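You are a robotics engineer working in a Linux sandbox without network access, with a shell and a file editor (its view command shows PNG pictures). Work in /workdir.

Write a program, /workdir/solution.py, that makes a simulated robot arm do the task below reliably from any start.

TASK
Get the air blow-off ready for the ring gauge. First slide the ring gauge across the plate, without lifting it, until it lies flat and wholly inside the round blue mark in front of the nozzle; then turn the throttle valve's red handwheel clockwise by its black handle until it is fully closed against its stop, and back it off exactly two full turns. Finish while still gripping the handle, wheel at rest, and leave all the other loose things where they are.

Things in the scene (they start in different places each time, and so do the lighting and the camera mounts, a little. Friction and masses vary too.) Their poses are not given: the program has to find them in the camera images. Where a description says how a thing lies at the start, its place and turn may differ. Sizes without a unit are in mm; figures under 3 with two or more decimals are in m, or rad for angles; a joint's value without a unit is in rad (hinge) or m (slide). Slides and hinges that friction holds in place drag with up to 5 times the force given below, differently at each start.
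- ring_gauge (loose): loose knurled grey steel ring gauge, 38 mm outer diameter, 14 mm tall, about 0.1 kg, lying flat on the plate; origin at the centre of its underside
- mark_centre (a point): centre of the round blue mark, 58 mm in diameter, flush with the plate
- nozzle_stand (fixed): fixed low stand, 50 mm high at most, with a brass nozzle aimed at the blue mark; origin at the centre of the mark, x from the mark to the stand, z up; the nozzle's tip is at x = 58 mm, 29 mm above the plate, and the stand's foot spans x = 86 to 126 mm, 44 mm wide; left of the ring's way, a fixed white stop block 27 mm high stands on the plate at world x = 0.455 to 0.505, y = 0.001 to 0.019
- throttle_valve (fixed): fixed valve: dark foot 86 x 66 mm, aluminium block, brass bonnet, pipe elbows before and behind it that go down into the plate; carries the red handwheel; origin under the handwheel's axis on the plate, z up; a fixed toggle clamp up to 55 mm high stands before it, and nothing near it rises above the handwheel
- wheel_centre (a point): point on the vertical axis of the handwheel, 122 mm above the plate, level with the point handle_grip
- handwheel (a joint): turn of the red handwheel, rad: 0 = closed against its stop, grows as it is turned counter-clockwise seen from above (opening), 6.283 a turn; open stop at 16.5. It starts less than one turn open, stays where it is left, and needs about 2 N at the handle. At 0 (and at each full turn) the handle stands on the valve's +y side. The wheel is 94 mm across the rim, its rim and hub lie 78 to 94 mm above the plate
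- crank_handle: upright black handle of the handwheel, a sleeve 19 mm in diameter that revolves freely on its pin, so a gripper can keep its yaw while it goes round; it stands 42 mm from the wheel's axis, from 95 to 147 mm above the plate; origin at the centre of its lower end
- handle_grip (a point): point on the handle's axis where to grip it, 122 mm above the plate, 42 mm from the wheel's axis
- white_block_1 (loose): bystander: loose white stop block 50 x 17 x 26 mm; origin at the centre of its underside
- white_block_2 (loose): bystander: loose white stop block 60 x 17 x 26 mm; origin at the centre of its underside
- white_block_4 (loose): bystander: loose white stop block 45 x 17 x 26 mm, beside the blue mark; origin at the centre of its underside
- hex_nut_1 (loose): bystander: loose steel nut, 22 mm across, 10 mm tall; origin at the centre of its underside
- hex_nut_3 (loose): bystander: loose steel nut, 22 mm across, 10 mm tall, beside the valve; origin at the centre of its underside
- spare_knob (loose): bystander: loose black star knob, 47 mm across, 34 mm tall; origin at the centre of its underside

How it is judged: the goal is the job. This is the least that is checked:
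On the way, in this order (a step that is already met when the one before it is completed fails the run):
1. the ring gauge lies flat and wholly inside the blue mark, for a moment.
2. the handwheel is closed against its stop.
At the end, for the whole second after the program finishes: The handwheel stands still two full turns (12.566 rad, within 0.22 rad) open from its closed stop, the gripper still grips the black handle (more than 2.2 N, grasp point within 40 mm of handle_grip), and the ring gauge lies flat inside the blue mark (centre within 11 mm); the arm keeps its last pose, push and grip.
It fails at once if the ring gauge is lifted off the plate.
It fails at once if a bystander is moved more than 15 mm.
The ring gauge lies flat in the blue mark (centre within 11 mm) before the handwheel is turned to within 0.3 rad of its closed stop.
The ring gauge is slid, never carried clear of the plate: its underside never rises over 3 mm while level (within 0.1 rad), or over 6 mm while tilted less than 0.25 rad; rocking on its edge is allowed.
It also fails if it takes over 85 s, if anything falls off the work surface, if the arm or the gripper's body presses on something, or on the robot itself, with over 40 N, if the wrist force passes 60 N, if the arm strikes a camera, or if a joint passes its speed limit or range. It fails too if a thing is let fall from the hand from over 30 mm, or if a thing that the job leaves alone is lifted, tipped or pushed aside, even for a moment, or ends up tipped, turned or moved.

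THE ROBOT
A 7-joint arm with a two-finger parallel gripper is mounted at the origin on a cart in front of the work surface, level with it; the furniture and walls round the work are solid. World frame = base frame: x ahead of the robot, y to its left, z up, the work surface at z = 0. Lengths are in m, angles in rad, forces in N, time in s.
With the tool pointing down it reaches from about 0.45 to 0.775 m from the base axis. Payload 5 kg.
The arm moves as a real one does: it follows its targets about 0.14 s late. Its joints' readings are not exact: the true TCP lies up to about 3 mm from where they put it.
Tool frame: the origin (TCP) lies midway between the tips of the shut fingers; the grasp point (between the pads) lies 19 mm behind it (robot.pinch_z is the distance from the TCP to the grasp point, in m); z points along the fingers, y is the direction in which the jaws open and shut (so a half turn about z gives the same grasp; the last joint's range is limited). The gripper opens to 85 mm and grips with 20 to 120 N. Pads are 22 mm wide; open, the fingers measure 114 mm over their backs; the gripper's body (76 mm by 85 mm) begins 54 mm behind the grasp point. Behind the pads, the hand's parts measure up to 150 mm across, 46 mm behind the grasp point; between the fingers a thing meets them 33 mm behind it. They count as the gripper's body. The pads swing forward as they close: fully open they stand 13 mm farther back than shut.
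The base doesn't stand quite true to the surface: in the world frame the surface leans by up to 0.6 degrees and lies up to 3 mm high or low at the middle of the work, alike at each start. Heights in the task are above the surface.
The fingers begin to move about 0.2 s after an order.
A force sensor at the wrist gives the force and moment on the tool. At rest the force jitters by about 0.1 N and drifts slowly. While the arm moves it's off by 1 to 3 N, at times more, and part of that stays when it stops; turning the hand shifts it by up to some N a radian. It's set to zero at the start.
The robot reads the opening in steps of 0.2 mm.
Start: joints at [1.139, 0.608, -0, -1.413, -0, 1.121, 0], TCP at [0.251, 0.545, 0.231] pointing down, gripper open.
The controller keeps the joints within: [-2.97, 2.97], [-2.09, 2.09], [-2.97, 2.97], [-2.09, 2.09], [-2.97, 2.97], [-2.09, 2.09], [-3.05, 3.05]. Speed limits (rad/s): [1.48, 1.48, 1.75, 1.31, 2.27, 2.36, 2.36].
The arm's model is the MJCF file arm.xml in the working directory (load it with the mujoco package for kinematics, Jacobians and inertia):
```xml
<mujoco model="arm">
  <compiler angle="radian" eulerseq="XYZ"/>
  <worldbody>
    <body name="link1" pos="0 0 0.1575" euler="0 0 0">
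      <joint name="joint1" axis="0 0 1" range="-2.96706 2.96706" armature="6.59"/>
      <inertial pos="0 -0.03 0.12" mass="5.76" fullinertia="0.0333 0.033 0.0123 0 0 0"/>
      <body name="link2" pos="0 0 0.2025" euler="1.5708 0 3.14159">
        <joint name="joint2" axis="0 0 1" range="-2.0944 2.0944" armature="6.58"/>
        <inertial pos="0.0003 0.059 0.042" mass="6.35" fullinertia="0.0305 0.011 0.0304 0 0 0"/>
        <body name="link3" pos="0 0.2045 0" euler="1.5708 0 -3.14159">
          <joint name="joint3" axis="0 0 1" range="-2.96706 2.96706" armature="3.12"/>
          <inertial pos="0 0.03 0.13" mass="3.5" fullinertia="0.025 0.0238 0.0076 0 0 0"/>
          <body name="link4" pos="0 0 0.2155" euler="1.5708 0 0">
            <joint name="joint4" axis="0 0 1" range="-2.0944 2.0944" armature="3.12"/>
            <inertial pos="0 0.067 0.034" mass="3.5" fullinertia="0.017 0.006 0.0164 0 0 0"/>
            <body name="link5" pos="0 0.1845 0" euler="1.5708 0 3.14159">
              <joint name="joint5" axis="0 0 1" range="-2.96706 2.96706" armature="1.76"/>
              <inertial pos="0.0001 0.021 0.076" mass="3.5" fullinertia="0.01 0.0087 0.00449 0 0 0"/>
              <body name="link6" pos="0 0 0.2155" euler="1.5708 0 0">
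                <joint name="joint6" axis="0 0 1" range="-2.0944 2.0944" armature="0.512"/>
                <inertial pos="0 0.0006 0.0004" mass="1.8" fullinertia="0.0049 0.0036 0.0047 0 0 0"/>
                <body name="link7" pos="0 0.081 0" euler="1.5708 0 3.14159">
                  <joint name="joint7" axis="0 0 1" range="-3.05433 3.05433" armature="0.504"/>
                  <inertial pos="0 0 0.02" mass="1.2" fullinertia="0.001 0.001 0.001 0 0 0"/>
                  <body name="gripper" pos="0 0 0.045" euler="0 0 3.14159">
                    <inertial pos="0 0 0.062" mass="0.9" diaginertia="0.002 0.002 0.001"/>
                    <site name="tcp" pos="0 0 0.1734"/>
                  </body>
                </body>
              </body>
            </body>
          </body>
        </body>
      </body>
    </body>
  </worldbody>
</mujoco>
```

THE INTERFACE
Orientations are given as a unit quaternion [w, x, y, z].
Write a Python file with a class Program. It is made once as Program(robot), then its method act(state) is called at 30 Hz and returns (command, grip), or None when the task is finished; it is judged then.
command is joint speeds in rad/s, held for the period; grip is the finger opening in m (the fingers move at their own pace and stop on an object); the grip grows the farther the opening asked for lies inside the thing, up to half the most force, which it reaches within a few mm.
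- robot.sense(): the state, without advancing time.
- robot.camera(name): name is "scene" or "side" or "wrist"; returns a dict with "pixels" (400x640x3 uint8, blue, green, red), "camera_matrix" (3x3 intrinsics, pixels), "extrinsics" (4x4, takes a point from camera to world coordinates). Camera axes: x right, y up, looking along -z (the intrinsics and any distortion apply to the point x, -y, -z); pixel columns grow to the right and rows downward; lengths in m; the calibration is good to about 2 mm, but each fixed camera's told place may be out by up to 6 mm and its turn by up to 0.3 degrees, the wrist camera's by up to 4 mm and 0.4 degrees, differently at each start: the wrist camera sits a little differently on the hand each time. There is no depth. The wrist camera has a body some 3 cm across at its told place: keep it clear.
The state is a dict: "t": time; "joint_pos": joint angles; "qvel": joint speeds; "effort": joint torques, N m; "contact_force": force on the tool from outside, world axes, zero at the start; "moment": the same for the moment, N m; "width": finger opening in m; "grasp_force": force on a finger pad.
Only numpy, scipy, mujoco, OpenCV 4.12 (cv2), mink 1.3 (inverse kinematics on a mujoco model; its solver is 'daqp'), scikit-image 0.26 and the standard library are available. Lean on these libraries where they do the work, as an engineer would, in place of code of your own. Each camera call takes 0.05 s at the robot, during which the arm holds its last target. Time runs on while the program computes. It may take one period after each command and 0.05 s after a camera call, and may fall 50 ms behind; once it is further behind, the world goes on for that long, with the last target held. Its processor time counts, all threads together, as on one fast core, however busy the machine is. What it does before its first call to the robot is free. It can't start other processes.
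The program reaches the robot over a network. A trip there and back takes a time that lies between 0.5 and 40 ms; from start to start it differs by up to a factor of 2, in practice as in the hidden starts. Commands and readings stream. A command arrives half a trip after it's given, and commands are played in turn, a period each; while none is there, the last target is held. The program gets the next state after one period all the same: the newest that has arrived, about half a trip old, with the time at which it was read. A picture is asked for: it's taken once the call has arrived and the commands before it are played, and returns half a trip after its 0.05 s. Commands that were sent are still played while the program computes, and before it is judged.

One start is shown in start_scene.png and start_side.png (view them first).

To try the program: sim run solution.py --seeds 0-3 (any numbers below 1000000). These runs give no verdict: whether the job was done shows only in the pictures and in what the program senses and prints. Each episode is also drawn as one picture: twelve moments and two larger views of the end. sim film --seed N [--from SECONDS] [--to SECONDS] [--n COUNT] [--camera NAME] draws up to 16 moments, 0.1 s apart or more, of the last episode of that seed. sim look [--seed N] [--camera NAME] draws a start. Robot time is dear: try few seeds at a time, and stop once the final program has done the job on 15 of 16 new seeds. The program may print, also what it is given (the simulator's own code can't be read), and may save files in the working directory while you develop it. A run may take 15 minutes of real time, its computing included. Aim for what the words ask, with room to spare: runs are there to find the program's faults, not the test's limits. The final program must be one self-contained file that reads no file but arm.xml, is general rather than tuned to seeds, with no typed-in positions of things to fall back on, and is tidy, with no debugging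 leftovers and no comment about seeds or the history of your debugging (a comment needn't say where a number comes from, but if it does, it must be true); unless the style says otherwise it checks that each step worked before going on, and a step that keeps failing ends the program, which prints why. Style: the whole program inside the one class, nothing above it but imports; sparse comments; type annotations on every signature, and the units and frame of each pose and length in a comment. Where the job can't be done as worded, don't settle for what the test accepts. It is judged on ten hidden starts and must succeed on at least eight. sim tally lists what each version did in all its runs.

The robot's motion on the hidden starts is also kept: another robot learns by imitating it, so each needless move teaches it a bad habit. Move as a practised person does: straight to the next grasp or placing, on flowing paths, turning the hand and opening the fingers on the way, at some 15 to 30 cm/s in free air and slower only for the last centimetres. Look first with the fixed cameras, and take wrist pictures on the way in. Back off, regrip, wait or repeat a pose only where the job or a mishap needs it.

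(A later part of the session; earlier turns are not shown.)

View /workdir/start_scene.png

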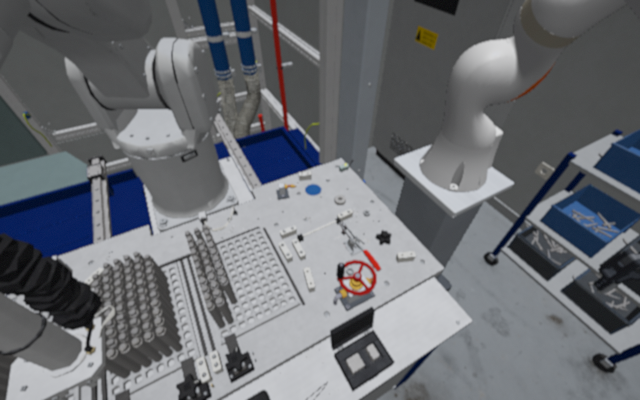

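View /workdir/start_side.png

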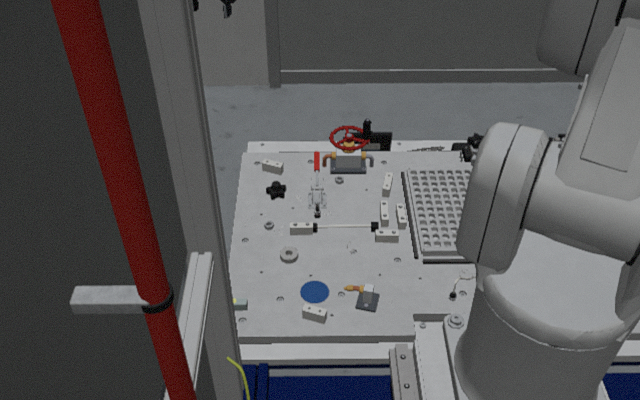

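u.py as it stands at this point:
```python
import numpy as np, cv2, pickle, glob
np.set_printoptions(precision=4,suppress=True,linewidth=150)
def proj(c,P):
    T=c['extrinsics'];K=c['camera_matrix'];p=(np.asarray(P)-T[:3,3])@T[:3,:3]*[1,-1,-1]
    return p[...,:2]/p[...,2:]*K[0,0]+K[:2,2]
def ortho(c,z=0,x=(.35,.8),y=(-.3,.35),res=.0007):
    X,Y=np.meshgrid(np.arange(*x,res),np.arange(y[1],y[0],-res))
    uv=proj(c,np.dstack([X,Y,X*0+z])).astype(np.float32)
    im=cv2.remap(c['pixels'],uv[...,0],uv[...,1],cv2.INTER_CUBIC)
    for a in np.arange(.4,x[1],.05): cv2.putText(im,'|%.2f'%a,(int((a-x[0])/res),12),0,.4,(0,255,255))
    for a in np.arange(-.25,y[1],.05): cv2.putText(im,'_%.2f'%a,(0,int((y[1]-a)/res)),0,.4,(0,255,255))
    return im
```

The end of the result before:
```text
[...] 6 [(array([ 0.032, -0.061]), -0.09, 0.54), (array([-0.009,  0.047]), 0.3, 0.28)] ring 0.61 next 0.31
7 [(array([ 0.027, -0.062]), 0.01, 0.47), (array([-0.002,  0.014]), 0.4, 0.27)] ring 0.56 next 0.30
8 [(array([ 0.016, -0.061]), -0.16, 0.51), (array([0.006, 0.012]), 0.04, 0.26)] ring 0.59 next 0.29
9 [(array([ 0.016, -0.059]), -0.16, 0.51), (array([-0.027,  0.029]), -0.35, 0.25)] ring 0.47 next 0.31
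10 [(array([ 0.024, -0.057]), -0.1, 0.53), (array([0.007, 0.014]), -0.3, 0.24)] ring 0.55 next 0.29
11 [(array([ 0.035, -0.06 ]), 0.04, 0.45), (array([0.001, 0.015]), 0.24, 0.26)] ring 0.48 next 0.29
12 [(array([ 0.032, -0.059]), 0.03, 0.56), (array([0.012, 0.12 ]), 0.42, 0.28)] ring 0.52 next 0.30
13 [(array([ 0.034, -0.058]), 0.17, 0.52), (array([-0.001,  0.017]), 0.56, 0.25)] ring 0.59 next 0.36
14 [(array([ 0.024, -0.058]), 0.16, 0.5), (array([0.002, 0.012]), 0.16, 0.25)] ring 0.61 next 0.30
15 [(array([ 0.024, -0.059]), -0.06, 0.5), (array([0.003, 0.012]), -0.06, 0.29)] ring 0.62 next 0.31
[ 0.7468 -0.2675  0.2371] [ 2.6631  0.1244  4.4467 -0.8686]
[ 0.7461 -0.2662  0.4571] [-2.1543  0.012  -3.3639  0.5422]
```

```bash
cd /workdir; cat > head.txt <<'E'
from typing import Callable, Iterable, Iterator

import cv2
import mink
import mujoco
import numpy as np
from scipy.interpolate import BSpline


class Program:
    """Slides the ring gauge into the blue mark, shuts the valve and backs it off two turns.

    A hand pose is [x, y, z, yaw]: the TCP in the world frame (m) with the tool pointing down, and
    the bearing (rad about world z, from +x) of the hand's camera side, square to the jaws' travel.
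    """

    DT = 1 / 30  # s
    SPEED_LIMITS = np.array([1.48, 1.48, 1.75, 1.31, 2.27, 2.36, 2.36])  # rad/s
    # Sizes in m; heights are above the plate.
    MARK_RADIUS = 0.029
    RING_RADIUS = 0.019
    BORE_RADIUS = 0.008
    RING_HEIGHT = 0.014
    BLOCK_SIZE = (0.045, 0.017, 0.026)
    RIM_HEIGHT = 0.083
    CRANK = 0.042
    HANDLE_WIDTH = 0.019
    HANDLE_GRIP = 0.123
    HANDLE_TOP = 0.147
    OPENING = 0.058
    MIN_SCORE = 0.3

    def __init__(self, robot: object) -> None:
        cv2.setNumThreads(1)
        self.robot = robot
        self.model = mujoco.MjModel.from_xml_path("arm.xml")
        self.data = mujoco.MjData(self.model)
        self.arm = mink.Configuration(self.model)
        self.reach = mink.FrameTask("tcp", "site", position_cost=1.0, orientation_cost=0.3)
        self.elbow = mink.PostureTask(self.model, cost=[0, 0, 0.01, 0, 0, 0, 0])
        self.elbow.set_target(np.zeros(7))
        self.limits = [mink.ConfigurationLimit(self.model, min_distance_from_limits=0.02)]
        self.state = robot.sense()
        self.arm.update(self.state["joint_pos"])
        self.target = self._hand()  # commanded hand pose
        self.grip = 0.085  # commanded opening, m
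        self.plate = 0.0  # world z of the plate, m; measured by touch
        self.script = self._job()

    def act(self, state: dict) -> tuple[np.ndarray, float] | None:
        self.state = state
        try:
            return next(self.script), self.grip
        except StopIteration:
            return None
        except RuntimeError as fault:
            print(f"Stopped: {fault}")
            return None

    def _job(self) -> Iterator:
        self._survey()
        yield from self._retry(self._place_ring, "the ring gauge could not be slid into the mark")
        yield from self._retry(self._grip_handle, "the handle could not be gripped")
        yield from self._set_valve()

    @staticmethod
    def _retry(step: Callable, complaint: str) -> Iterator:
        for _ in range(3):
            if (yield from step()):
                return
        raise RuntimeError(complaint)

    # ---- ring gauge ----

    def _place_ring(self) -> Iterator:
        yaw, last_yaw, bow = self._plan_slide()
        start, above = self.target, np.array([*self.ring, 0.0, yaw])  # hand poses
        if start[2] > self.HANDLE_TOP:
            # Swing round the base, high enough to pass over the valve.
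            half = (start + above) / 2
            half[:2] *= 0.56 / np.linalg.norm(half[:2])
            route = [self._at(half, 0.24), self._at(above, 0.19)]
        else:
            route = [self._at(start, 0.13), self._at(above, 0.13)]
        self.grip = self.OPENING
        yield from self._travel(route + [self._at(above, 0.07), self._at(above, 0.012)],
                                end_speed=0.03, look=self._sight_ring, look_from=0.11)
        yield from self._touch_plate()

        # The pads swing down as they close, so the hand gives way meanwhile.
        self.grip = 2 * self.RING_RADIUS - 0.003
        yield from self._travel([self._at(self.target, self.plate + 0.003)])
        rest = self.state["contact_force"].copy()
        if (yield from self._await_grip(2 * self.RING_RADIUS)):
            self.ring = self._find([self._look("wrist")], "ring", self._hand()[:2], 0.014, 0.001)[0]
            for _ in range(3):
                before = self._hand()[:2]
                yield from self._slide(self.mark - self.ring, bow, last_yaw, rest)
                view = [self._look("wrist")]
                self.ring = self._find(view, "ring", self.ring + self._hand()[:2] - before, 0.014, 0.001)[0]
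                self.mark = self._find(view, "mark", self.mark, 0.014, 0.001)[0]
                if np.linalg.norm(self.mark - self.ring) < 0.005:
                    yield from self._release(2 * self.RING_RADIUS)
                    return True
                bow = 0.0
        yield from self._release(2 * self.RING_RADIUS)
        return False

    def _sight_ring(self) -> np.ndarray:
        """Corrects ring and mark from the wrist camera; returns the shift (world xy, m)."""
        shift = self._find([self._look("wrist")], "ring", self.ring, 0.02, 0.001)[0] - self.ring
        self.ring, self.mark = self.ring + shift, self.mark + shift
        return shift

    def _bowed(self, move: np.ndarray, bow: float, part: float | np.ndarray) -> np.ndarray:
        # move and result: world xy, m; bow: sideways bulge of the way, m, positive to the left
        left = self._turned(move, np.pi / 2) / np.linalg.norm(move)
        return np.multiply.outer(part, move) + np.multiply.outer(4 * bow * part * (1 - part), left)

    def _plan_slide(self) -> tuple[float, float, float]:
        """First and last hand yaw (rad) and bow (m) of the most direct slide that clears everything."""
        part = np.linspace(0, 1, 16)
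        # Hand frame, m: one disc for the ring and two for each finger, open at both ends of the way.
        radii = np.array([self.RING_RADIUS] + [0.010] * 4)
        opening = np.where((part == 0) | (part == 1), self.OPENING, 2 * self.RING_RADIUS)
        discs = np.array([[[0, 0]] + [[x, side * (width / 2 + 0.007)] for x in (-0.005, 0.005) for side in (-1, 1)]
                          for width in opening])
        first, twist, bow = (grid.ravel() for grid in np.meshgrid(
            np.linspace(-1.6, 1.6, 17), np.linspace(-1, 1, 5), np.linspace(-0.08, 0.08, 21)))
        ways = np.array([self.ring + self._bowed(self.mark - self.ring, size, part) for size in bow])
        swept = ways[:, :, None] + self._turned(discs, (first[:, None] + np.outer(twist, part))[..., None])
        gaps = np.full(ways.shape[:2], np.inf)
        for centre, yaw, size in self.obstacles:
            outside = np.maximum(np.abs(self._turned(swept - centre, -yaw)) - np.divide(size, 2), 0)
            gaps = np.minimum(gaps, (np.linalg.norm(outside, axis=-1) - radii).min(axis=-1))
        tight = np.maximum(0.016 - gaps, 0)
        cost = 10 * (tight.max(axis=1) + tight.mean(axis=1)) + abs(bow) + 0.01 * abs(first) + 0.02 * abs(twist)
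        best = cost.argmin()
        if gaps[best].min() < 0.002:
            raise RuntimeError("there is no clear way from the ring gauge to the mark")
        return first[best], first[best] + twist[best], bow[best]

    def _touch_plate(self) -> Iterator:
        free = self.state["contact_force"][2]
        while self.state["contact_force"][2] - free < 4.0:
            if self.target[2] < -0.022:
                raise RuntimeError("the fingers did not find the plate")
            yield self._command(self.target - [0, 0, 0.02 * self.DT, 0])
        self.plate = self._hand()[2] + 0.005  # at this opening the tips are about 5 mm short of the TCP

    def _slide(self, move: np.ndarray, bow: float, yaw: float, rest: np.ndarray) -> Iterator:
        """Drags the ring by `move` (world xy, m), pressing it lightly on the plate all the way."""
        start = self.target
        steps = round((0.5 + (np.linalg.norm(move) + abs(bow)) / 0.13) / self.DT)
        for step in range(1, steps + 6):
            part = self._ease(step / steps)
            force = self.state["contact_force"] - rest
            if np.linalg.norm(force) > 35:
                raise RuntimeError("the ring gauge is blocked")
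            z = self.target[2] + np.clip(0.0004 * (force[2] - 5.0), -0.004, 0.01) * self.DT
            place = start[:2] + self._bowed(move, bow, part)
            yield self._command(np.array([*place, z, start[3] + part * (yaw - start[3])]))

    # ---- valve ----

    def _handle(self) -> np.ndarray:
        # world xy, m
        return self.wheel + self.CRANK * self._unit(self.handle_angle)

    def _sight_handle(self) -> np.ndarray:
        """Corrects the wheel from the wrist camera; returns the handle's shift (world xy, m)."""
        before, view = self._handle(), [self._look("wrist")]
        self.wheel = self._find(view, "wheel", self.wheel, 0.018, 0.001)[0]
        angles = self.handle_angle + np.linspace(-0.3, 0.3, 11)
        self.handle_angle = self._find(view, "spokes", self.wheel, 0.0, 0.0002, angles)[1]
        return self._handle() - before

    def _grip_handle(self) -> Iterator:
        start = self.target
        above = np.array([*self._handle(), 0.0, np.clip(start[3], -0.3, 0.8)])  # hand pose
        high, low = self.plate + self.HANDLE_TOP + 0.09, self.plate + self.HANDLE_GRIP - self.robot.pinch_z
        route = [self._at(start, start[2] + 0.07), self._at(start, high), self._at(above, high),
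                 self._at(above, low + 0.06), self._at(above, low)]
        yield from self._travel(route, look=self._sight_handle, look_from=0.10)
        self.rest = self.state["contact_force"].copy()  # world, N
        self.grip = self.HANDLE_WIDTH - 0.012
        if (yield from self._await_grip(self.HANDLE_WIDTH)):
            return True
        yield from self._release(self.HANDLE_WIDTH)
        return False

    def _set_valve(self) -> Iterator:
        # The hand circles `pivot` (world xy, m) at `radius` (m); rates are in rad/s.
        self.pivot = self.target[:2] - self.CRANK * self._unit(self.handle_angle)
        self.radius = self.CRANK
        expected = self.handle_angle - (self.handle_angle - self.shut_angle) % (2 * np.pi)
        rate, drags = 0.0, []
        while True:
            angle, push = self._feel_crank()
            drags.append(push)
            if push > (np.median(drags[10:]) + 6.0 if len(drags) > 20 else 22.0):
                break
            if angle < expected - 0.6:
                raise RuntimeError("the handwheel's closed stop was not found")
            left = max(self.handle_angle - expected - 0.1, 0.0)
            rate = min(rate + 6 * self.DT, 3.0, np.sqrt(0.35 ** 2 + 2 * 4 * left))
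            yield self._crank(-rate)
        if angle > expected + 0.3:
            raise RuntimeError("the handwheel jammed before its closed stop")

        goal, rate = angle + 4 * np.pi, 0.5
        while (left := goal - self.handle_angle) > 1e-6:
            rate = min(rate + 6 * self.DT, 3.0, np.sqrt(2 * 4 * left), left / self.DT)
            yield self._crank(rate)
        for _ in range(10):
            yield self._crank(0.0)
        if abs(self._feel_crank()[0] - goal) > 0.12:
            raise RuntimeError("the handwheel did not reach two turns")

    def _feel_crank(self) -> tuple[float, float]:
        """Measured angle of the hand about the pivot (rad, unwrapped) and anticlockwise force on it (N)."""
        x, y = self._turned(self._hand()[:2] - self.pivot, -self.handle_angle)
        angle = self.handle_angle + np.arctan2(y, x)
        return angle, (self.state["contact_force"] - self.rest)[:2] @ self._unit(angle + np.pi / 2)

    def _crank(self, rate: float) -> np.ndarray:
        """One period of turning at `rate` rad/s; the circle gives way to radial and vertical force."""
        force = self.state["contact_force"] - self.rest
        if not self._holds(self.HANDLE_WIDTH):
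            raise RuntimeError("the handle slipped out of the gripper")
        if np.linalg.norm(force) > 45:
            raise RuntimeError("the handwheel takes too much force")
        outward = self._unit(self._feel_crank()[0])
        give = 0.0003 * (force[:2] @ outward) * self.DT  # m
        self.pivot = self.pivot + give * outward
        self.radius += 0.3 * give
        self.handle_angle += rate * self.DT
        place = self.pivot + self.radius * self._unit(self.handle_angle)
        return self._command(np.array([*place, self.target[2] + 0.0001 * force[2] * self.DT, self.target[3]]))

    # ---- arm and gripper ----

    def _hand(self) -> np.ndarray:
        """Measured hand pose."""
        self.data.qpos[:] = self.state["joint_pos"]
        mujoco.mj_kinematics(self.model, self.data)
        tcp = self.data.site("tcp")
        return np.array([*tcp.xpos, np.arctan2(tcp.xmat[3], tcp.xmat[0])])

    def _command(self, pose: np.ndarray) -> np.ndarray:
        """Joint speeds (rad/s) that take the arm's target to a hand pose in one period."""
        self.target = pose
        down = mink.SO3.from_z_radians(pose[3]) @ mink.SO3.from_x_radians(np.pi)
        self.reach.set_target(mink.SE3.from_rotation_and_translation(down, pose[:3]))
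        before = self.arm.q
        for _ in range(2):
            step = mink.solve_ik(self.arm, [self.reach, self.elbow], self.DT, "daqp", 1e-6, limits=self.limits)
            self.arm.integrate_inplace(step, self.DT)
        speeds = (self.arm.q - before) / self.DT
        speeds /= max(1.0, np.max(np.abs(speeds) / (0.8 * self.SPEED_LIMITS)))
        self.arm.update(before + speeds * self.DT)
        return speeds

    @staticmethod
    def _at(pose: np.ndarray, z: float) -> np.ndarray:
        # the same hand pose at world height z, m
        return np.array([pose[0], pose[1], z, pose[3]])

    @staticmethod
    def _ease(part: float) -> float:
        part = min(max(part, 0.0), 1.0)
        return part * part * (3 - 2 * part)

    def _travel(self, route: list, end_speed: float = 0.0, look: Callable | None = None,
                look_from: float = 0.0) -> Iterator:
        """Follows a spline shaped by the hand poses in `route` and ends at `end_speed` m/s.

        `look` is called `look_from` m before the end; its shift is blended into the rest of the way.
        """
        degree = min(3, len(route))
        knots = np.r_[[0] * degree, np.linspace(0, 1, len(route) + 2 - degree), [1] * degree]
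        poses = BSpline(knots, np.array([self.target] + route), degree)(np.linspace(0, 1, 400))
        along = np.r_[0, np.cumsum(np.linalg.norm(np.diff(poses, axis=0) * [1, 1, 1, 0.05], axis=1))]  # m
        left, speed, shift = along[-1], 0.0, np.zeros(4)
        free = self.state["contact_force"].copy()
        while left > 1e-6:
            limit = np.sqrt(end_speed ** 2 + 2 * 0.3 * left)
            if look:
                limit = min(limit, np.sqrt(0.1 ** 2 + 2 * 0.6 * max(left - look_from, 0.0)))
                if left <= look_from:
                    shift[:2], look, look_from = look(), None, left
            speed = min(speed + 0.8 * self.DT, 0.3, limit)
            left = max(left - speed * self.DT, 0.0)
            pose = np.array([np.interp(along[-1] - left, along, column) for column in poses.T])
            yield self._command(pose + shift * self._ease((look_from - left) / 0.05))
            if np.linalg.norm(self.state["contact_force"] - free) > 30:
                raise RuntimeError("the hand ran into something")

    def _holds(self, width: float) -> bool:
        # width: m
        return self.state["grasp_force"] > 5.0 and abs(self.state["width"] - width) < 0.005

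    def _await_grip(self, width: float) -> Iterator:
        """Lets the jaws close and centre on a thing `width` m wide; returns whether they hold it."""
        free, held = self.state["contact_force"].copy(), 0
        jaws = self._unit(self.target[3] + np.pi / 2)
        for _ in range(50):
            sideways = (self.state["contact_force"] - free)[:2] @ jaws
            yield self._command(self.target + [*(0.0005 * sideways * self.DT * jaws), 0, 0])
            held = held + 1 if self._holds(width) else 0
            if held >= 3:
                return True
        return False

    def _release(self, width: float) -> Iterator:
        # width: m, of the thing let go
        self.grip = self.OPENING
        for _ in range(45):
            yield self._command(self.target)
            if self.state["width"] > width + 0.005:
                return
        raise RuntimeError("the gripper does not open")

E
python - <<'E'
v=open('vis.txt').read()
v=v.replace('''        self.dbg=blocks,stand_yaw
''','''        best = max(score for _, _, score in blocks)
        if best < self.MIN_SCORE:
            raise RuntimeError("cannot find the white block beside the mark")
        # Rectangles on the plate as (centre, yaw, size in m): loose blocks, the nozzle with its stand,
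        # and the fixed stop block with the row of fixtures beyond it.
        self.obstacles = [(place, yaw, self.BLOCK_SIZE[:2]) for place, yaw, score in blocks if score > 0.7 * best
                          and np.linalg.norm([place - self.mark, place - self.ring], axis=1).min() > 0.03]
        self.obstacles.append((self.mark + 0.092 * self._unit(stand_yaw), stand_yaw, (0.068, 0.044)))
        self.obstacles.append((np.array([0.58, 0.01]), 0.0, (0.25, 0.018)))
''').replace('''        view = {"eye": pose[:3, 3].copy(), "lens"''','''        eye = pose[:3, 3] - [0, 0, self.plate]
        view = {"eye": eye, "lens"''').replace("# points: world, m;","# points: world xy and height above the plate, m;")
open('solution.py','w').write(open('head.txt').read()+v)
E
cat > wrap.txt <<'E'

import pickle, time
Base=Program
class Program(Base):
    def __init__(s,robot):
        s.L=[];s.P=[];s.F=[]
        class R:
            pinch_z=robot.pinch_z
            def sense(_): return robot.sense()
            def camera(_,n):
                c=robot.camera(n);s.P.append((n,s.state['t'],c,s.plate));return c
        np.set_printoptions(precision=4,suppress=True)
        super().__init__(R())
    def _find(s,views,thing,near,span,step,yaws=None):
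        r=s._fit(views,thing,near,span,step,(0.,) if yaws is None else yaws)[:2] if False else None
        p,y=super()._find(views,thing,near,span,step,yaws)
        if len(s.P)>2:
            print('%.2f'%s.state['t'],thing,p,'d',((p-near)*1e3).round(1),'%.3f sc %.2f'%(y-(np.mean(yaws) if yaws is not None else 0),s.sc))
            s.F.append((len(s.P)-1,s._project(views[0],s._outline(thing,views[0]['eye']-[*p,0],y)[:,:3]+[*p,0])))
        return p,y
    def _fit(s,*a):
        r=super()._fit(*a);s.sc=r[2];return r
    def _plan_slide(s):
        r=super()._plan_slide();print('plan',np.array(r),'ring',s.ring,'mark',s.mark);return r
    def act(s,st):
        r=super().act(st)
        g=s.script;n='end'
        while g is not None and r is not None: n=g.gi_code.co_name;g=g.gi_yieldfrom
        s.L.append(dict(st,n=n,tg=s.target.copy(),h=s._hand(),qc=s.arm.q,cr=(*s._feel_crank(),s.handle_angle,*s.pivot,s.radius) if hasattr(s,'pivot') else [np.nan]*6))
        if r is None:
            A=np.array([l['cr'][0] for l in s.L])
            print('plate %.4f'%s.plate,'end w %.4f gf %.1f'%(st['width'],st['grasp_force']),'F',st['contact_force'].round(1))
            if hasattr(s,'pivot'):
                w=lambda a:(a+np.pi)%(2*np.pi)-np.pi
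                print('stop-vs-seen %.3f turned %.3f'%(w(np.nanmin(A)-s.shut_angle),A[-1]-np.nanmin(A)))
            for n in ('side','scene','wrist'): s.robot.camera(n)
            f='d/run_%d.pkl'%(time.time()*1000);print(f)
            pickle.dump((s.L,s.P,s.F),open(f,'wb'))
        return r
E
cat > go.sh <<'E'
cat solution.py wrap.txt > dbg.py; sim run dbg.py --seeds $1
E
python -c "
import mujoco,numpy as np
m=mujoco.MjModel.from_xml_path('arm.xml');d=mujoco.MjData(m);d.qpos[:]=[1.139,.608,0,-1.413,0,1.121,0];mujoco.mj_kinematics(m,d);print(d.site('tcp').xmat.reshape(3,3).round(2))
import pickle,glob,solution,time
for f in sorted(glob.glob('d/start*')):
    D=pickle.load(open(f,'rb'))
    class R:
        pinch_z=.0187
        def sense(s):return D['s']
        def camera(s,n):return D[n]
    p=solution.Program(R());t=time.process_time();p.act(D['s']);t1=time.process_time();p.act(D['s']);print(round(t1-t,2),round(time.process_time()-t1,4),np.round(p._plan_slide(),3))
"; python -c "import matplotlib"
```

```text
[[ 0.42  0.91 -0.  ]
 [ 0.91 -0.42 -0.  ]
 [-0.   -0.   -1.  ]]
0.34 0.0004 [-0.2   -1.2    0.024]
0.34 0.0003 [-0.4 -0.4  0. ]
0.33 0.0004 [-0.4 -0.4  0. ]
0.35 0.0003 [-1.2 -1.2  0. ]
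0.37 0.0003 [-0.8 -0.8  0. ]
0.35 0.0003 [-0.6 -0.6  0. ]
0.34 0.0004 [-0.8 -1.3  0. ]
0.34 0.0003 [0.8   1.8   0.056]
0.35 0.0004 [0.8 0.8 0. ]
0.33 0.0004 [-1. -1.  0.]
0.33 0.0003 [-0.4 -0.4  0. ]
0.32 0.0003 [-1.4 -0.9  0. ]
0.32 0.0003 [-1. -1.  0.]
0.34 0.0003 [-1. -1.  0.]
0.35 0.0004 [-1.4 -0.9  0. ]
0.34 0.0003 [-0.8 -0.8  0. ]
Traceback (most recent call last):
  File "<string>", line 1, in <module>
    import matplotlib
ModuleNotFoundError: No module named 'matplotlib'
```

```bash
cd /workdir; python - <<'E'
s=open('solution.py').read()
s=s.replace("    OPENING = 0.058\n","    WIDE_OPENING = 0.056\n    OPENING = 0.048\n")
s=s.replace("        self.grip = self.OPENING\n        yield from self._travel(route +","        self.grip = self.WIDE_OPENING\n        yield from self._travel(route +")
s=s.replace("np.where((part == 0) | (part == 1), self.OPENING, 2 * self.RING_RADIUS)","[self.WIDE_OPENING] + [2 * self.RING_RADIUS] * (len(part) - 2) + [self.OPENING]")
s=s.replace("0.016 - gaps","0.012 - gaps")
open('solution.py','w').write(s)
E
cat > an.py <<'E'
from u import *
import sys
f=sorted(glob.glob('d/run*'))[int(sys.argv[1])];L,P,F=pickle.load(open(f,'rb'))
k=int(sys.argv[2]) if len(sys.argv)>2 else 3
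a,b=map(float,sys.argv[3:5]) if len(sys.argv)>3 else (0,99)
for l in L[::k]:
    if a<=l['t']<=b:
        c=l['cr']
        print('%.2f %-9s'%(l['t'],l['n'][:9]),(l['h'][:3]*1e3).round(1),((l['tg']-l['h'])[:3]*1e3).round(1),l['contact_force'].round(1),'%.1f %.0f'%(l['width']*1e3,l['grasp_force']),'' if np.isnan(c[0]) else '%.3f T%.1f %.3f %.1f %.1f %.1f'%(*c[:3],*np.array(c[3:])*1e3))
I=[]
for i,p in enumerate(P):
    if i<2: continue
    im=p[2]['pixels'].copy()
    for j,uv in F:
        if j==i:
            for q in uv: cv2.circle(im,tuple(int(round(x)) for x in q),1,(0,255,0),-1)
    I.append(im)
if len(I)%2:I.append(I[0]*0)
cv2.imwrite('d/a.png',np.vstack([np.hstack(I[i:i+2]) for i in range(0,len(I),2)]))
E
sh go.sh 0; python an.py -1
```

View /workdir/d/a.png

```text
seed 0: stopped at 5.01 s: the force at the wrist passed 60 N (5.01 s, 0.38 s of it while the program computed)
  peaks (forces smoothed over 0.04 s; joint_speed as a share of its limit): {'wrist_N': 67.73, 'joint_speed': 0.41}
  printed:
    plan [-0.2 -0.2  0. ] ring [ 0.4678 -0.1248] mark [ 0.5848 -0.1212]
    3.21 ring [ 0.4672 -0.1242] d [-0.6  0.6] 0.000 sc 0.74
    Stopped: the hand ran into something
    plate 0.0018 end w 0.0561 gf 42.6 F [-13.8   0.9  85. ]
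seed 0 drawn, picture: /workdir/pics/film_17_0.png
1 run
Traceback (most recent call last):
  File "/workdir/an.py", line 3, in <module>
    f=sorted(glob.glob('d/run*'))[int(sys.argv[1])];L,P,F=pickle.load(open(f,'rb'))
      ~~~~~~~~~~~~~~~~~~~~~~~~~~~^^^^^^^^^^^^^^^^^^
IndexError: list index out of range
```

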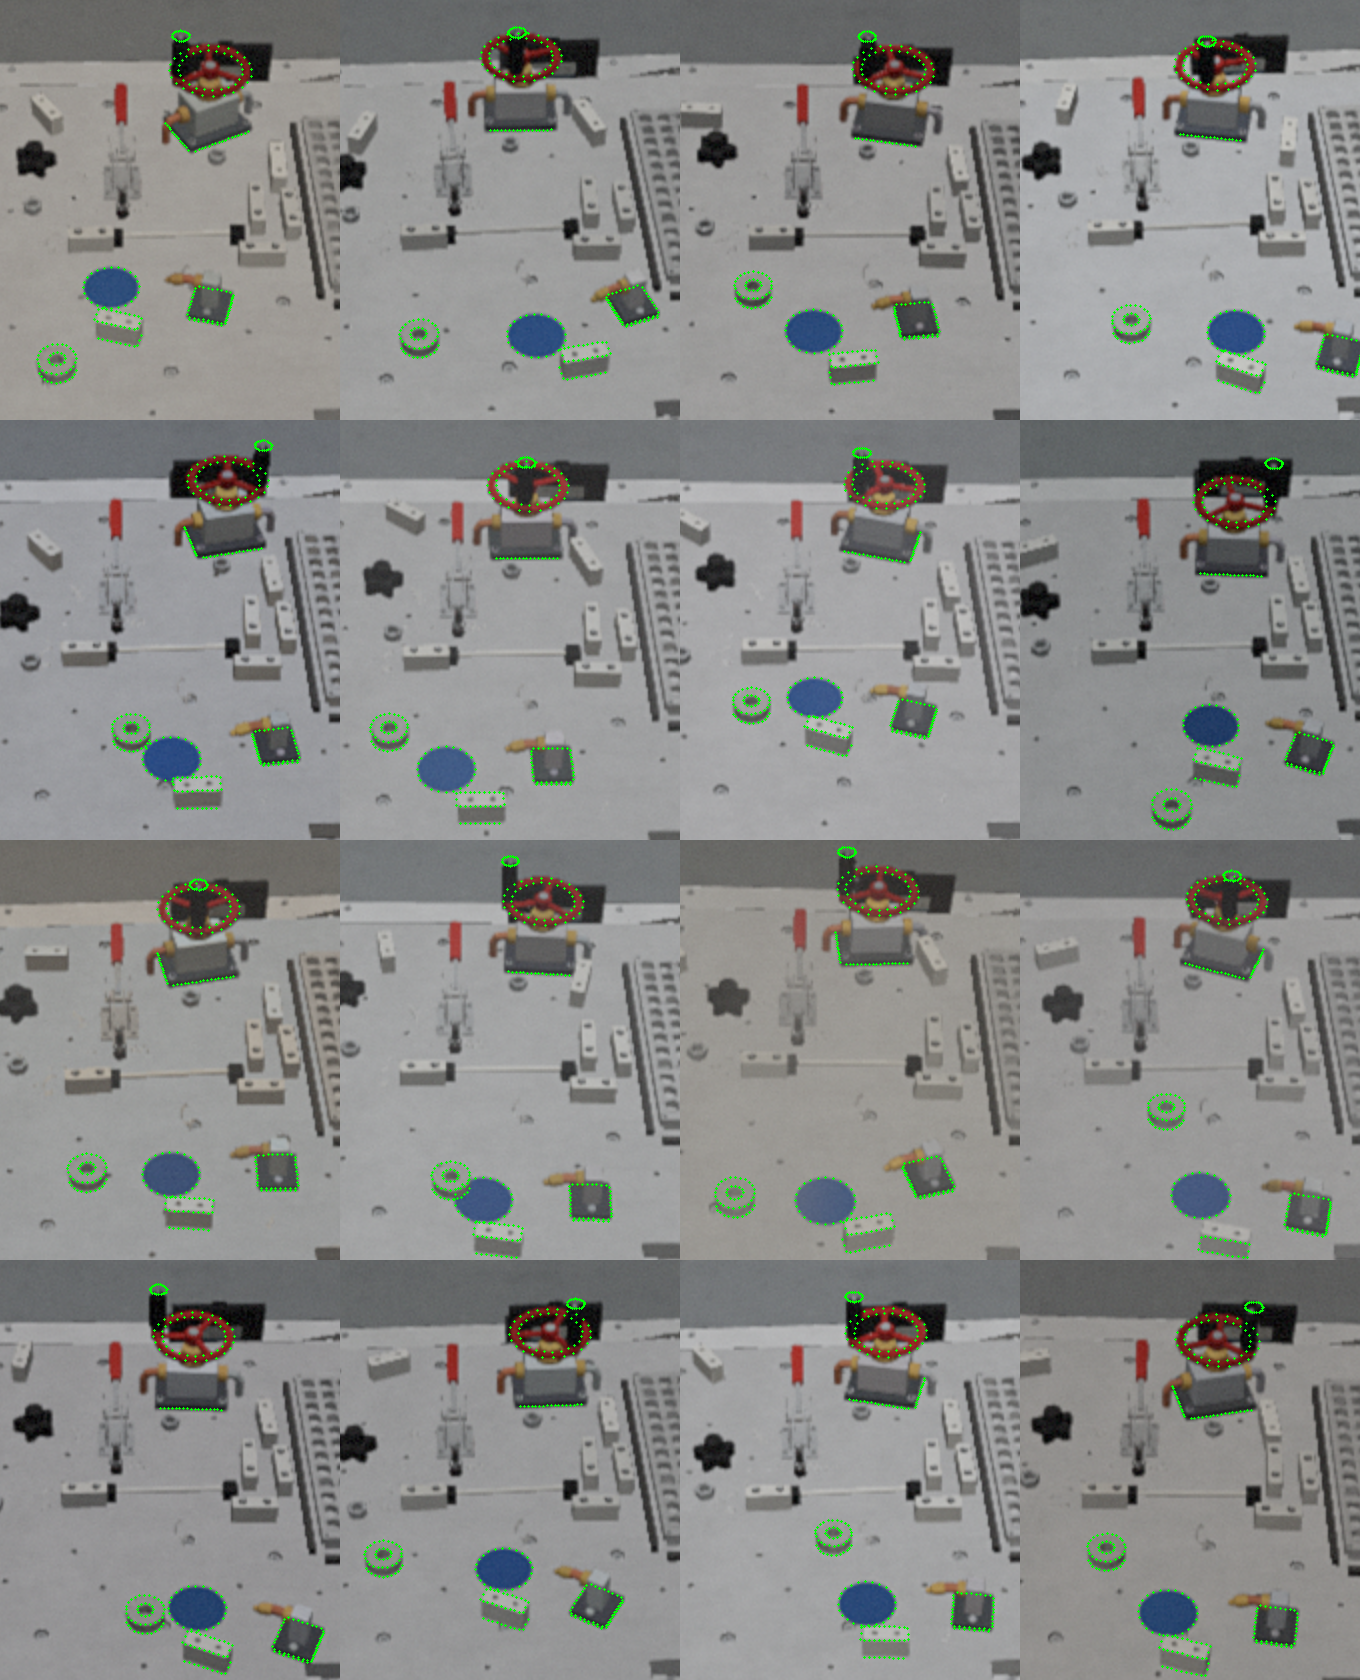

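```bash
cd /workdir; python - <<'E'
import re
s=open('solution.py').read()
a=s.index("        yield from self._travel(route + [self._at(above, 0.07)");b=s.index('        rest = self.state["contact_force"].copy()\n        if (yield')
s=s[:a]+'''        yield from self._travel(route + [self._at(above, 0.07), self._at(above, self.ring_grip_z)],
                                self._sight_ring)
        self.grip = 2 * self.RING_RADIUS - 0.001
'''+s[b:]
a=s.index("    def _touch_plate");b=s.index("    def _slide");s=s[:a]+s[b:]
s=s.replace("        self.plate = 0.0  # world z of the plate, m; measured by touch\n","        self.ring_grip_z = 0.005  # world z of the TCP on the ring, m\n")
s=s.replace("self.plate + ","").replace('''        eye = pose[:3, 3] - [0, 0, self.plate]
        view = {"eye": eye,''','''        view = {"eye": pose[:3, 3],''').replace("world xy and height above the plate, m;","world, m;")
s=s.replace("0.0004 * (force[2] - 5.0)","0.00015 * (force[2] - 8.0)").replace("0.0003 * (force[:2]","0.0002 * (force[:2]").replace("0.0001 * force[2]","0.00005 * force[2]").replace("0.0005 * sideways","0.0003 * sideways")
s=s.replace("look=self._sight_handle, look_from=0.10","self._sight_handle")
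a=s.index("    def _travel");b=s.index("        degree = min")
s=s[:a]+'''    def _travel(self, route: list, look: Callable | None) -> Iterator:
        """Follows a spline shaped by the hand poses in `route`.

        `look` is called on the way in; the shift it returns is blended into the rest of the way.
        """
'''+s[b:]
s=s.replace("        left, speed, shift = along[-1], 0.0, np.zeros(4)\n","        left, look_from, speed, shift = along[-1], 0.11, 0.0, np.zeros(4)\n").replace("end_speed ** 2 + 2 * 0.3","2 * 0.3")
open('solution.py','w').write(s)
w=open('wrap.txt').read().replace(",s.plate))",",0))").replace("'plate %.4f'%s.plate,","")
w=w.replace("""            for n in ('side','scene','wrist'): s.robot.camera(n)
            f='d/run_%d.pkl'%(time.time()*1000);print(f)
""","""            f='d/run_%d.pkl'%(time.time()*1000);print(f)
            pickle.dump((s.L,s.P,s.F),open(f,'wb'))
            for n in ('side','wrist'): s.robot.camera(n)
""")
open('wrap.txt','w').write(w)
E
sh go.sh 0; python an.py -1 2 3.5 99
```

```text
seed 0: ran (14.5 s, 0.38 s of it while the program computed)
  peaks (forces smoothed over 0.04 s; joint_speed as a share of its limit): {'wrist_N': 4.04, 'joint_speed': 0.41}
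  printed:
    plan [-0.2 -0.2  0. ] ring [ 0.4678 -0.1248] mark [ 0.5848 -0.1212]
    3.21 ring [ 0.467  -0.1244] d [-0.8  0.4] 0.000 sc 0.75
    plan [-0.2 -0.2  0. ] ring [ 0.467  -0.1244] mark [ 0.584  -0.1208]
    6.76 ring [ 0.4674 -0.1236] d [0.4 0.8] 0.000 sc 0.74
    plan [-0.2 -0.2  0. ] ring [ 0.4674 -0.1236] mark [ 0.5844 -0.12  ]
    10.28 ring [ 0.4674 -0.1228] d [0.  0.8] 0.000 sc 0.76
    Stopped: the ring gauge could not be slid into the mark
    end w 0.0454 gf 0.0 F [ 2.2 -2.5 -0. ]
    d/run_1799215279658.pkl
seed 0 drawn, picture: /workdir/pics/film_18_0.png
1 run
3.52 _travel   [ 468.2 -113.3   92.4] [ -1.1  -8.4 -31.4] [ 3.3 -2.8  0. ] 56.1 0 
3.59 _travel   [ 467.8 -117.2   80.1] [ -0.8  -5.9 -30.9] [ 1.7 -2.6  0.3] 56.1 0 
3.66 _travel   [ 467.5 -120.2   67.4] [ -0.5  -3.7 -28.7] [ 1.2 -3.5 -1.3] 56.1 0 
3.73 _travel   [ 467.3 -122.1   55.4] [ -0.3  -2.1 -25.8] [ 1.  -3.2 -0.2] 56.1 0 
3.79 _travel   [ 467.2 -123.2   44.4] [ -0.2  -1.1 -22.6] [ 2.4 -3.8 -0.2] 56.1 0 
3.86 _travel   [ 467.1 -123.8   34.7] [ -0.1  -0.6 -19.2] [ 2.8 -2.6 -0.8] 56.1 0 
3.92 _travel   [ 467.  -124.1   26.3] [ -0.   -0.3 -15.8] [ 1.9 -2.3 -1.2] 56.1 0 
3.99 _travel   [ 467.  -124.3   19.3] [  0.   -0.1 -12.2] [ 2.1 -1.7  0. ] 56.1 0 
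4.06 _travel   [ 467.  -124.3   13.7] [ 0.  -0.1 -8.6] [ 2.5 -3.   0.3] 56.1 0 
4.12 _await_gr [ 467.  -124.4    9.5] [ 0.  -0.  -4.5] [ 2.4 -3.7 -0.9] 56.1 0 
4.19 _await_gr [ 466.9 -124.4    6.9] [ 0.1 -0.  -1.9] [ 2.7 -3.2 -0.6] 56.1 0 
4.26 _await_gr [ 466.9 -124.4    5.7] [ 0.1 -0.  -0.7] [ 2.6 -3.  -0. ] 56.1 0 
4.33 _await_gr [ 466.9 -124.4    5.3] [ 0.1  0.  -0.3] [ 2.3 -2.6 -0.3] 56.1 0 
4.39 _await_gr [ 467.  -124.4    5.1] [ 0.   0.  -0.1] [ 2.3 -2.6 -0.3] 47.7 0 
4.46 _await_gr [ 467.  -124.4    5. ] [ 0.  0. -0.] [ 2.4 -2.6 -0.3] 38.1 0 
4.53 _await_gr [ 467.  -124.3    5. ] [ 0.  0. -0.] [ 2.1 -2.3  1.5] 37.0 2 
4.59 _await_gr [ 467.  -124.3    5. ] [ 0.  0. -0.] [ 2.1 -2.4  1.4] 37.0 2 
4.66 _await_gr [ 467.  -124.3    5. ] [ 0.  0. -0.] [ 2.  -2.6  1.6] 37.0 2 
4.72 _await_gr [ 467.  -124.3    5. ] [ 0.   0.1 -0. ] [ 2.1 -2.7  1.5] 37.0 2 
4.79 _await_gr [ 467.  -124.3    5. ] [ 0.   0.1 -0. ] [ 1.9 -3.   1.6] 37.0 2 
4.86 _await_gr [ 467.  -124.3    5. ] [ 0.   0.1 -0. ] [ 1.8 -3.1  1.4] 37.0 2 
4.92 _await_gr [ 467.  -124.3    5. ] [ 0.   0.1 -0. ] [ 1.8 -3.3  1.5] 37.0 2 
4.99 _await_gr [ 467.  -124.3    5. ] [ 0.   0.1 -0. ] [ 2.  -3.3  1.6] 37.0 2 
5.06 _await_gr [ 467.  -124.3    5. ] [ 0.   0.1 -0. ] [ 1.9 -3.2  1.4] 37.0 2 
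5.12 _await_gr [ 467.  -124.3    5. ] [ 0.   0.1 -0. ] [ 1.7 -3.2  1.4] 37.0 2 
5.19 _await_gr [ 467.  -124.2    5. ] [-0.   0.1 -0. ] [ 2.  -3.3  1.5] 37.0 2 
5.26 _await_gr [ 467.  -124.2    5. ] [-0.   0.1 -0. ] [ 2.  -3.3  1.5] 37.0 2 
5.33 _await_gr [ 467.1 -124.2    5. ] [-0.   0.1 -0. ] [ 2.  -3.3  1.4] 37.0 2 
5.39 _await_gr [ 467.1 -124.2    5. ] [-0.   0.1 -0. ] [ 1.9 -3.2  1.4] 37.0 2 
5.46 _await_gr [ 467.1 -124.2    5. ] [-0.   0.1 -0. ] [ 1.9 -3.4  1.4] 37.0 2 
5.53 _await_gr [ 467.1 -124.2    5. ] [-0.   0.1 -0. ] [ 2.  -3.4  1.4] 37.0 2 
5.59 _await_gr [ 467.1 -124.2    5. ] [-0.   0.1 -0. ] [ 1.9 -3.3  1.4] 37.0 2 
5.66 _await_gr [ 467.1 -124.2    5. ] [-0.   0.1 -0. ] [ 2.2 -3.2  1.3] 37.0 2 
5.72 _await_gr [ 467.1 -124.2    5. ] [-0.   0.1 -0. ] [ 2.1 -3.3  1.5] 37.0 2 
5.79 _release  [ 467.1 -124.2    5. ] [-0.   0.1 -0. ] [ 2.2 -3.4  1.5] 37.0 2 
5.86 _release  [ 467.1 -124.2    5. ] [-0.   0.1 -0. ] [ 2.1 -3.2  1.4] 37.0 2 
5.92 _release  [ 467.1 -124.2    5. ] [-0.   0.1 -0. ] [ 2.2 -3.2  1.5] 37.0 2 
5.99 _release  [ 467.1 -124.2    5. ] [-0.   0.1 -0. ] [ 2.1 -3.1  1.3] 37.0 2 
6.06 _travel   [ 467.1 -124.1    5. ] [-0.   0.   0.9] [ 2.4 -2.6  0. ] 45.4 0 
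6.12 _travel   [ 467.  -124.1    5.1] [ 0.  -0.   5.3] [ 2.3 -2.6 -0.4] 47.9 0 
6.19 _travel   [ 467.  -124.1    6.1] [ 0.1 -0.  12.2] [ 2.2 -3.  -1. ] 47.9 0 
6.26 _travel   [ 466.9 -124.1    9.5] [ 0.2 -0.  20.4] [ 1.2 -3.4 -1.1] 47.9 0 
6.33 _travel   [ 466.9 -124.1   16. ] [ 0.2 -0.1 29. ] [ 1.1 -3.5 -0.1] 55.4 0 
6.39 _travel   [ 466.9 -124.1   26. ] [ 0.1 -0.  37.7] [ 2.1 -2.8 -2. ] 56.1 0 
6.46 _travel   [ 467.  -124.1   39.4] [ 0.  -0.  43.4] [ 2.1 -3.1 -2.6] 56.1 0 
6.53 _travel   [ 467.2 -124.2   55.9] [-0.1  0.  43.1] [ 0.8 -4.6 -0.7] 56.1 0 
6.59 _travel   [ 467.4 -124.3   73.6] [-0.3  0.  38.9] [ 1.5 -3.7 -1.1] 56.1 0 
6.66 _travel   [ 467.5 -124.3   90.2] [-0.5  0.  30. ] [ 4.9 -2.9  0.7] 56.1 0 
6.72 _travel   [ 467.5 -124.4  104.5] [-0.5  0.   8. ] [ 3.1 -3.   3.3] 56.1 0 
6.84 _travel   [ 467.5 -124.4  113.2] [-0.5  0.1 -8.3] [ 2.3 -2.7  0.7] 56.1 0 
6.91 _travel   [ 467.3 -124.4  111.7] [ -0.2   0.3 -17.9] [ 1.6 -2.2  2.4] 56.1 0 
6.97 _travel   [ 467.3 -124.3  106.4] [ -0.    0.5 -26.9] [ 2.4 -2.8  2.5] 56.1 0 
7.04 _travel   [ 467.5 -124.2   97.4] [ -0.1   0.6 -31.6] [ 2.3 -3.5  2.3] 56.1 0 
7.11 _travel   [ 467.6 -124.    85.3] [ -0.2   0.4 -31.9] [ 2.  -1.7  1.3] 56.1 0 
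7.17 _travel   [ 467.6 -123.8   72.4] [ -0.2   0.2 -30. ] [ 1.6 -1.8  0.8] 56.1 0 
7.24 _travel   [ 467.6 -123.7   59.8] [ -0.2   0.1 -27.1] [ 2.5 -1.8 -1.5] 56.1 0 
7.31 _travel   [ 467.5 -123.7   48.4] [ -0.1   0.1 -23.9] [ 2.6 -2.2 -0.2] 56.1 0 
7.38 _travel   [ 467.5 -123.6   38.1] [ -0.1   0.  -20.5] [ 3.  -2.4 -0.7] 56.1 0 
7.44 _travel   [ 467.4 -123.6   29.2] [ -0.   0. -17.] [ 1.6 -1.1 -1.2] 56.1 0 
7.51 _travel   [ 467.4 -123.6   21.7] [  0.   -0.  -13.5] [ 2.  -2.3 -0.8] 56.1 0 
7.58 _travel   [ 467.4 -123.6   15.6] [ 0.  -0.  -9.9] [ 2.9 -2.2 -1.6] 56.1 0 
7.64 _await_gr [ 467.4 -123.6   10.9] [ 0.  -0.  -5.9] [ 2.  -2.9 -1. ] 56.1 0 
7.71 _await_gr [ 467.3 -123.6    7.7] [ 0.1 -0.  -2.7] [ 2.1 -2.  -1. ] 56.1 0 
7.78 _await_gr [ 467.3 -123.6    6. ] [ 0.1 -0.  -1. ] [ 2.3 -2.4 -0.5] 56.1 0 
7.84 _await_gr [ 467.3 -123.6    5.4] [ 0.1  0.  -0.4] [ 2.6 -2.5 -0.1] 56.1 0 
7.91 _await_gr [ 467.4 -123.6    5.1] [ 0.   0.  -0.1] [ 2.4 -2.4 -0. ] 47.7 0 
7.97 _await_gr [ 467.4 -123.6    5.1] [ 0.   0.  -0.1] [ 1.8 -3.9  0.9] 38.1 1 
8.04 _await_gr [ 467.4 -123.6    5. ] [ 0.  0. -0.] [ 2.  -2.5  1.7] 37.0 2 
8.11 _await_gr [ 467.4 -123.6    5. ] [ 0.  0. -0.] [ 2.1 -2.5  1.8] 37.0 2 
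8.18 _await_gr [ 467.4 -123.6    5. ] [-0.  0. -0.] [ 2.1 -2.5  2. ] 37.0 2 
8.24 _await_gr [ 467.4 -123.6    5. ] [ 0.  0. -0.] [ 2.  -2.6  2. ] 37.0 2 
8.31 _await_gr [ 467.4 -123.5    5. ] [ 0.  0. -0.] [ 1.9 -2.7  2. ] 37.0 2 
8.38 _await_gr [ 467.4 -123.5    5. ] [-0.  0. -0.] [ 2.  -2.7  1.7] 37.0 2 
8.44 _await_gr [ 467.4 -123.5    5. ] [ 0.  0. -0.] [ 1.8 -2.7  1.9] 37.0 2 
8.51 _await_gr [ 467.4 -123.5    5. ] [ 0.  0. -0.] [ 1.9 -2.8  1.9] 37.0 2 
8.57 _await_gr [ 467.4 -123.5    5. ] [ 0.  0. -0.] [ 1.9 -2.9  1.9] 37.0 2 
8.64 _await_gr [ 467.4 -123.5    5. ] [-0.  0. -0.] [ 1.8 -2.9  1.9] 37.0 2 
8.71 _await_gr [ 467.4 -123.5    5. ] [ 0.  0. -0.] [ 2. -3.  2.] 37.0 2 
8.78 _await_gr [ 467.4 -123.5    5. ] [ 0.  0. -0.] [ 2.1 -2.9  1.9] 37.0 2 
8.84 _await_gr [ 467.4 -123.5    5. ] [ 0.  0. -0.] [ 1.9 -2.9  2. ] 37.0 2 
8.91 _await_gr [ 467.4 -123.5    5. ] [ 0.  0. -0.] [ 1.9 -3.   2. ] 37.0 2 
8.97 _await_gr [ 467.4 -123.5    5. ] [ 0.  0. -0.] [ 2.  -3.   1.9] 37.0 2 
9.04 _await_gr [ 467.4 -123.5    5. ] [ 0.  0. -0.] [ 1.9 -2.8  2. ] 37.0 2 
9.11 _await_gr [ 467.4 -123.5    5. ] [ 0.  0. -0.] [ 1.9 -2.9  2. ] 37.0 2 
9.18 _await_gr [ 467.4 -123.5    5. ] [ 0.  0. -0.] [ 1.9 -2.9  2. ] 37.0 2 
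9.24 _await_gr [ 467.4 -123.5    5. ] [ 0.  0. -0.] [ 1.9 -2.9  2. ] 37.0 2 
9.31 _release  [ 467.4 -123.5    5. ] [ 0.  0. -0.] [ 1.9 -3.   2. ] 37.0 2 
9.38 _release  [ 467.4 -123.5    5. ] [ 0.  0. -0.] [ 2.  -2.8  2. ] 37.0 2 
9.44 _release  [ 467.4 -123.5    5. ] [-0.  0. -0.] [ 1.9 -2.9  2.1] 37.0 2 
9.51 _release  [ 467.4 -123.5    5. ] [-0.  0. -0.] [ 2.  -2.8  1.9] 37.0 2 
9.57 _travel   [ 467.4 -123.5    5. ] [-0.   0.   0.9] [ 2.5 -2.6  0.2] 45.4 0 
9.64 _travel   [ 467.4 -123.5    5.1] [ 0.  -0.   5.3] [ 2.8 -2.9 -0.2] 47.9 0 
9.71 _travel   [ 467.3 -123.5    6.1] [ 0.1 -0.  12.2] [ 2.2 -2.7 -1.4] 47.9 0 
9.78 _travel   [ 467.3 -123.5    9.5] [ 0.1 -0.  20.4] [ 2.4 -2.4 -1.6] 47.9 0 
9.84 _travel   [ 467.3 -123.5   16. ] [ 0.2 -0.  29. ] [ 2.2 -2.2 -0.8] 55.4 0 
9.91 _travel   [ 467.3 -123.5   26. ] [ 0.1 -0.  37.7] [ 1.7 -1.5 -3. ] 56.1 0 
9.97 _travel   [ 467.4 -123.5   39.4] [ 0.  -0.  43.4] [-0.1 -1.4 -2.2] 56.1 0 
10.04 _travel   [ 467.6 -123.6   55.9] [-0.1  0.  43.1] [ 2.5 -1.  -1.6] 56.1 0 
10.11 _travel   [ 467.8 -123.6   73.6] [-0.3  0.1 38.9] [ 3.4 -3.7 -0.4] 56.1 0 
10.18 _travel   [ 467.9 -123.6   90.2] [-0.4  0.1 30. ] [ 1.6 -0.8  1.1] 56.1 0 
10.24 _travel   [ 467.9 -123.7  104.5] [-0.5  0.1  8. ] [-0.1 -0.9  3. ] 56.1 0 
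10.36 _travel   [ 467.9 -123.7  113.2] [-0.5  0.2 -8.3] [ 2.3 -2.9  0.7] 56.1 0 
10.43 _travel   [ 467.7 -123.7  111.7] [ -0.3   0.3 -17.9] [ 2.5 -2.5  2. ] 56.1 0 
10.49 _travel   [ 467.7 -123.6  106.4] [ -0.3   0.6 -26.9] [ 2.8 -3.5  1.9] 56.1 0 
10.56 _travel   [ 467.7 -123.5   97.4] [ -0.3   0.7 -31.6] [ 3.2 -3.   1.6] 56.1 0 
10.62 _travel   [ 467.7 -123.2   85.3] [ -0.3   0.4 -31.9] [ 3.8 -3.8  0.6] 56.1 0 
10.69 _travel   [ 467.7 -123.    72.3] [ -0.3   0.2 -30. ] [ 4.1 -3.7  1.8] 56.1 0 
10.76 _travel   [ 467.6 -122.9   59.8] [ -0.2   0.1 -27.1] [ 1.3 -3.9  1.2] 56.1 0 
10.82 _travel   [ 467.5 -122.8   48.4] [ -0.1   0.  -23.9] [ 2.  -4.5 -1.1] 56.1 0 
10.89 _travel   [ 467.5 -122.8   38.1] [ -0.1   0.  -20.5] [ 3.3 -3.5 -0.7] 56.1 0 
10.96 _travel   [ 467.4 -122.8   29.2] [ -0.   0. -17.] [ 3.7 -2.7 -1.2] 56.1 0 
11.03 _travel   [ 467.4 -122.8   21.7] [  0.   -0.  -13.5] [ 2.8 -3.7  0.1] 56.1 0 
11.09 _travel   [ 467.4 -122.8   15.6] [ 0.  -0.  -9.9] [ 2.6 -4.  -0.9] 56.1 0 
11.16 _await_gr [ 467.4 -122.8   10.9] [ 0.  -0.  -5.9] [ 1.4 -1.9 -1.2] 56.1 0 
11.22 _await_gr [ 467.3 -122.8    7.7] [ 0.1 -0.  -2.7] [ 2.3 -2.3 -0.7] 56.1 0 
11.29 _await_gr [ 467.3 -122.8    6. ] [ 0.1 -0.  -1. ] [ 1.9 -2.9 -0.5] 56.1 0 
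11.36 _await_gr [ 467.3 -122.8    5.4] [ 0.1 -0.  -0.4] [ 2.1 -2.8 -0.2] 56.1 0 
11.43 _await_gr [ 467.4 -122.8    5.1] [ 0.  -0.  -0.1] [ 2.3 -2.9 -0.4] 47.7 0 
11.49 _await_gr [ 467.4 -122.8    5.1] [ 0.  -0.  -0.1] [ 1.6 -4.1  0.8] 38.1 1 
11.56 _await_gr [ 467.4 -122.9    5. ] [-0. -0. -0.] [ 1.9 -2.6  1.7] 37.0 2 
11.62 _await_gr [ 467.4 -122.9    5. ] [-0. -0. -0.] [ 1.8 -2.4  1.9] 37.0 2 
11.69 _await_gr [ 467.4 -122.9    5. ] [-0. -0. -0.] [ 1.7 -2.4  1.9] 37.0 2 
11.76 _await_gr [ 467.4 -122.9    5. ] [-0. -0. -0.] [ 1.8 -2.3  1.8] 37.0 2 
11.82 _await_gr [ 467.4 -122.9    5. ] [-0. -0. -0.] [ 1.9 -2.3  2. ] 37.0 2 
11.89 _await_gr [ 467.4 -122.9    5. ] [-0. -0. -0.] [ 2.1 -2.3  1.8] 37.0 2 
11.96 _await_gr [ 467.4 -122.9    5. ] [-0. -0. -0.] [ 1.9 -2.2  1.9] 37.0 2 
12.03 _await_gr [ 467.4 -122.9    5. ] [-0. -0. -0.] [ 1.8 -2.2  1.8] 37.0 2 
12.09 _await_gr [ 467.4 -122.9    5. ] [-0. -0. -0.] [ 2.  -2.1  2. ] 37.0 2 
12.16 _await_gr [ 467.4 -122.9    5. ] [-0. -0. -0.] [ 1.8 -2.   1.8] 37.0 2 
12.22 _await_gr [ 467.4 -122.9    5. ] [-0. -0. -0.] [ 1.8 -1.9  1.9] 37.0 2 
12.29 _await_gr [ 467.4 -122.9    5. ] [-0. -0. -0.] [ 1.8 -2.1  1.9] 37.0 2 
12.36 _await_gr [ 467.4 -122.9    5. ] [-0. -0. -0.] [ 2.  -2.1  1.7] 37.0 2 
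12.43 _await_gr [ 467.4 -122.9    5. ] [-0. -0. -0.] [ 2.  -2.   1.7] 37.0 2 
12.49 _await_gr [ 467.4 -122.9    5. ] [-0. -0. -0.] [ 1.9 -2.   2. ] 37.0 2 
12.56 _await_gr [ 467.4 -122.9    5. ] [-0. -0. -0.] [ 1.9 -2.1  1.8] 37.0 2 
12.62 _await_gr [ 467.4 -122.9    5. ] [-0. -0. -0.] [ 1.9 -2.1  1.9] 37.0 2 
12.69 _await_gr [ 467.4 -122.9    5. ] [-0. -0. -0.] [ 1.9 -2.1  1.8] 37.0 2 
12.76 _await_gr [ 467.4 -122.9    5. ] [-0. -0. -0.] [ 1.9 -2.1  2. ] 37.0 2 
12.82 _release  [ 467.4 -122.9    5. ] [-0. -0. -0.] [ 1.9 -2.   1.8] 37.0 2 
12.89 _release  [ 467.4 -122.9    5. ] [-0. -0. -0.] [ 1.9 -2.1  1.9] 37.0 2 
12.96 _release  [ 467.4 -122.9    5. ] [-0. -0. -0.] [ 2.  -2.1  1.9] 37.0 2 
13.03 _release  [ 467.4 -122.9    5. ] [-0. -0. -0.] [ 1.9 -2.2  1.8] 37.0 2 
13.09 end       [ 467.4 -122.9    5. ] [-0. -0. -0.] [ 2.2 -2.5 -0. ] 45.4 0
```

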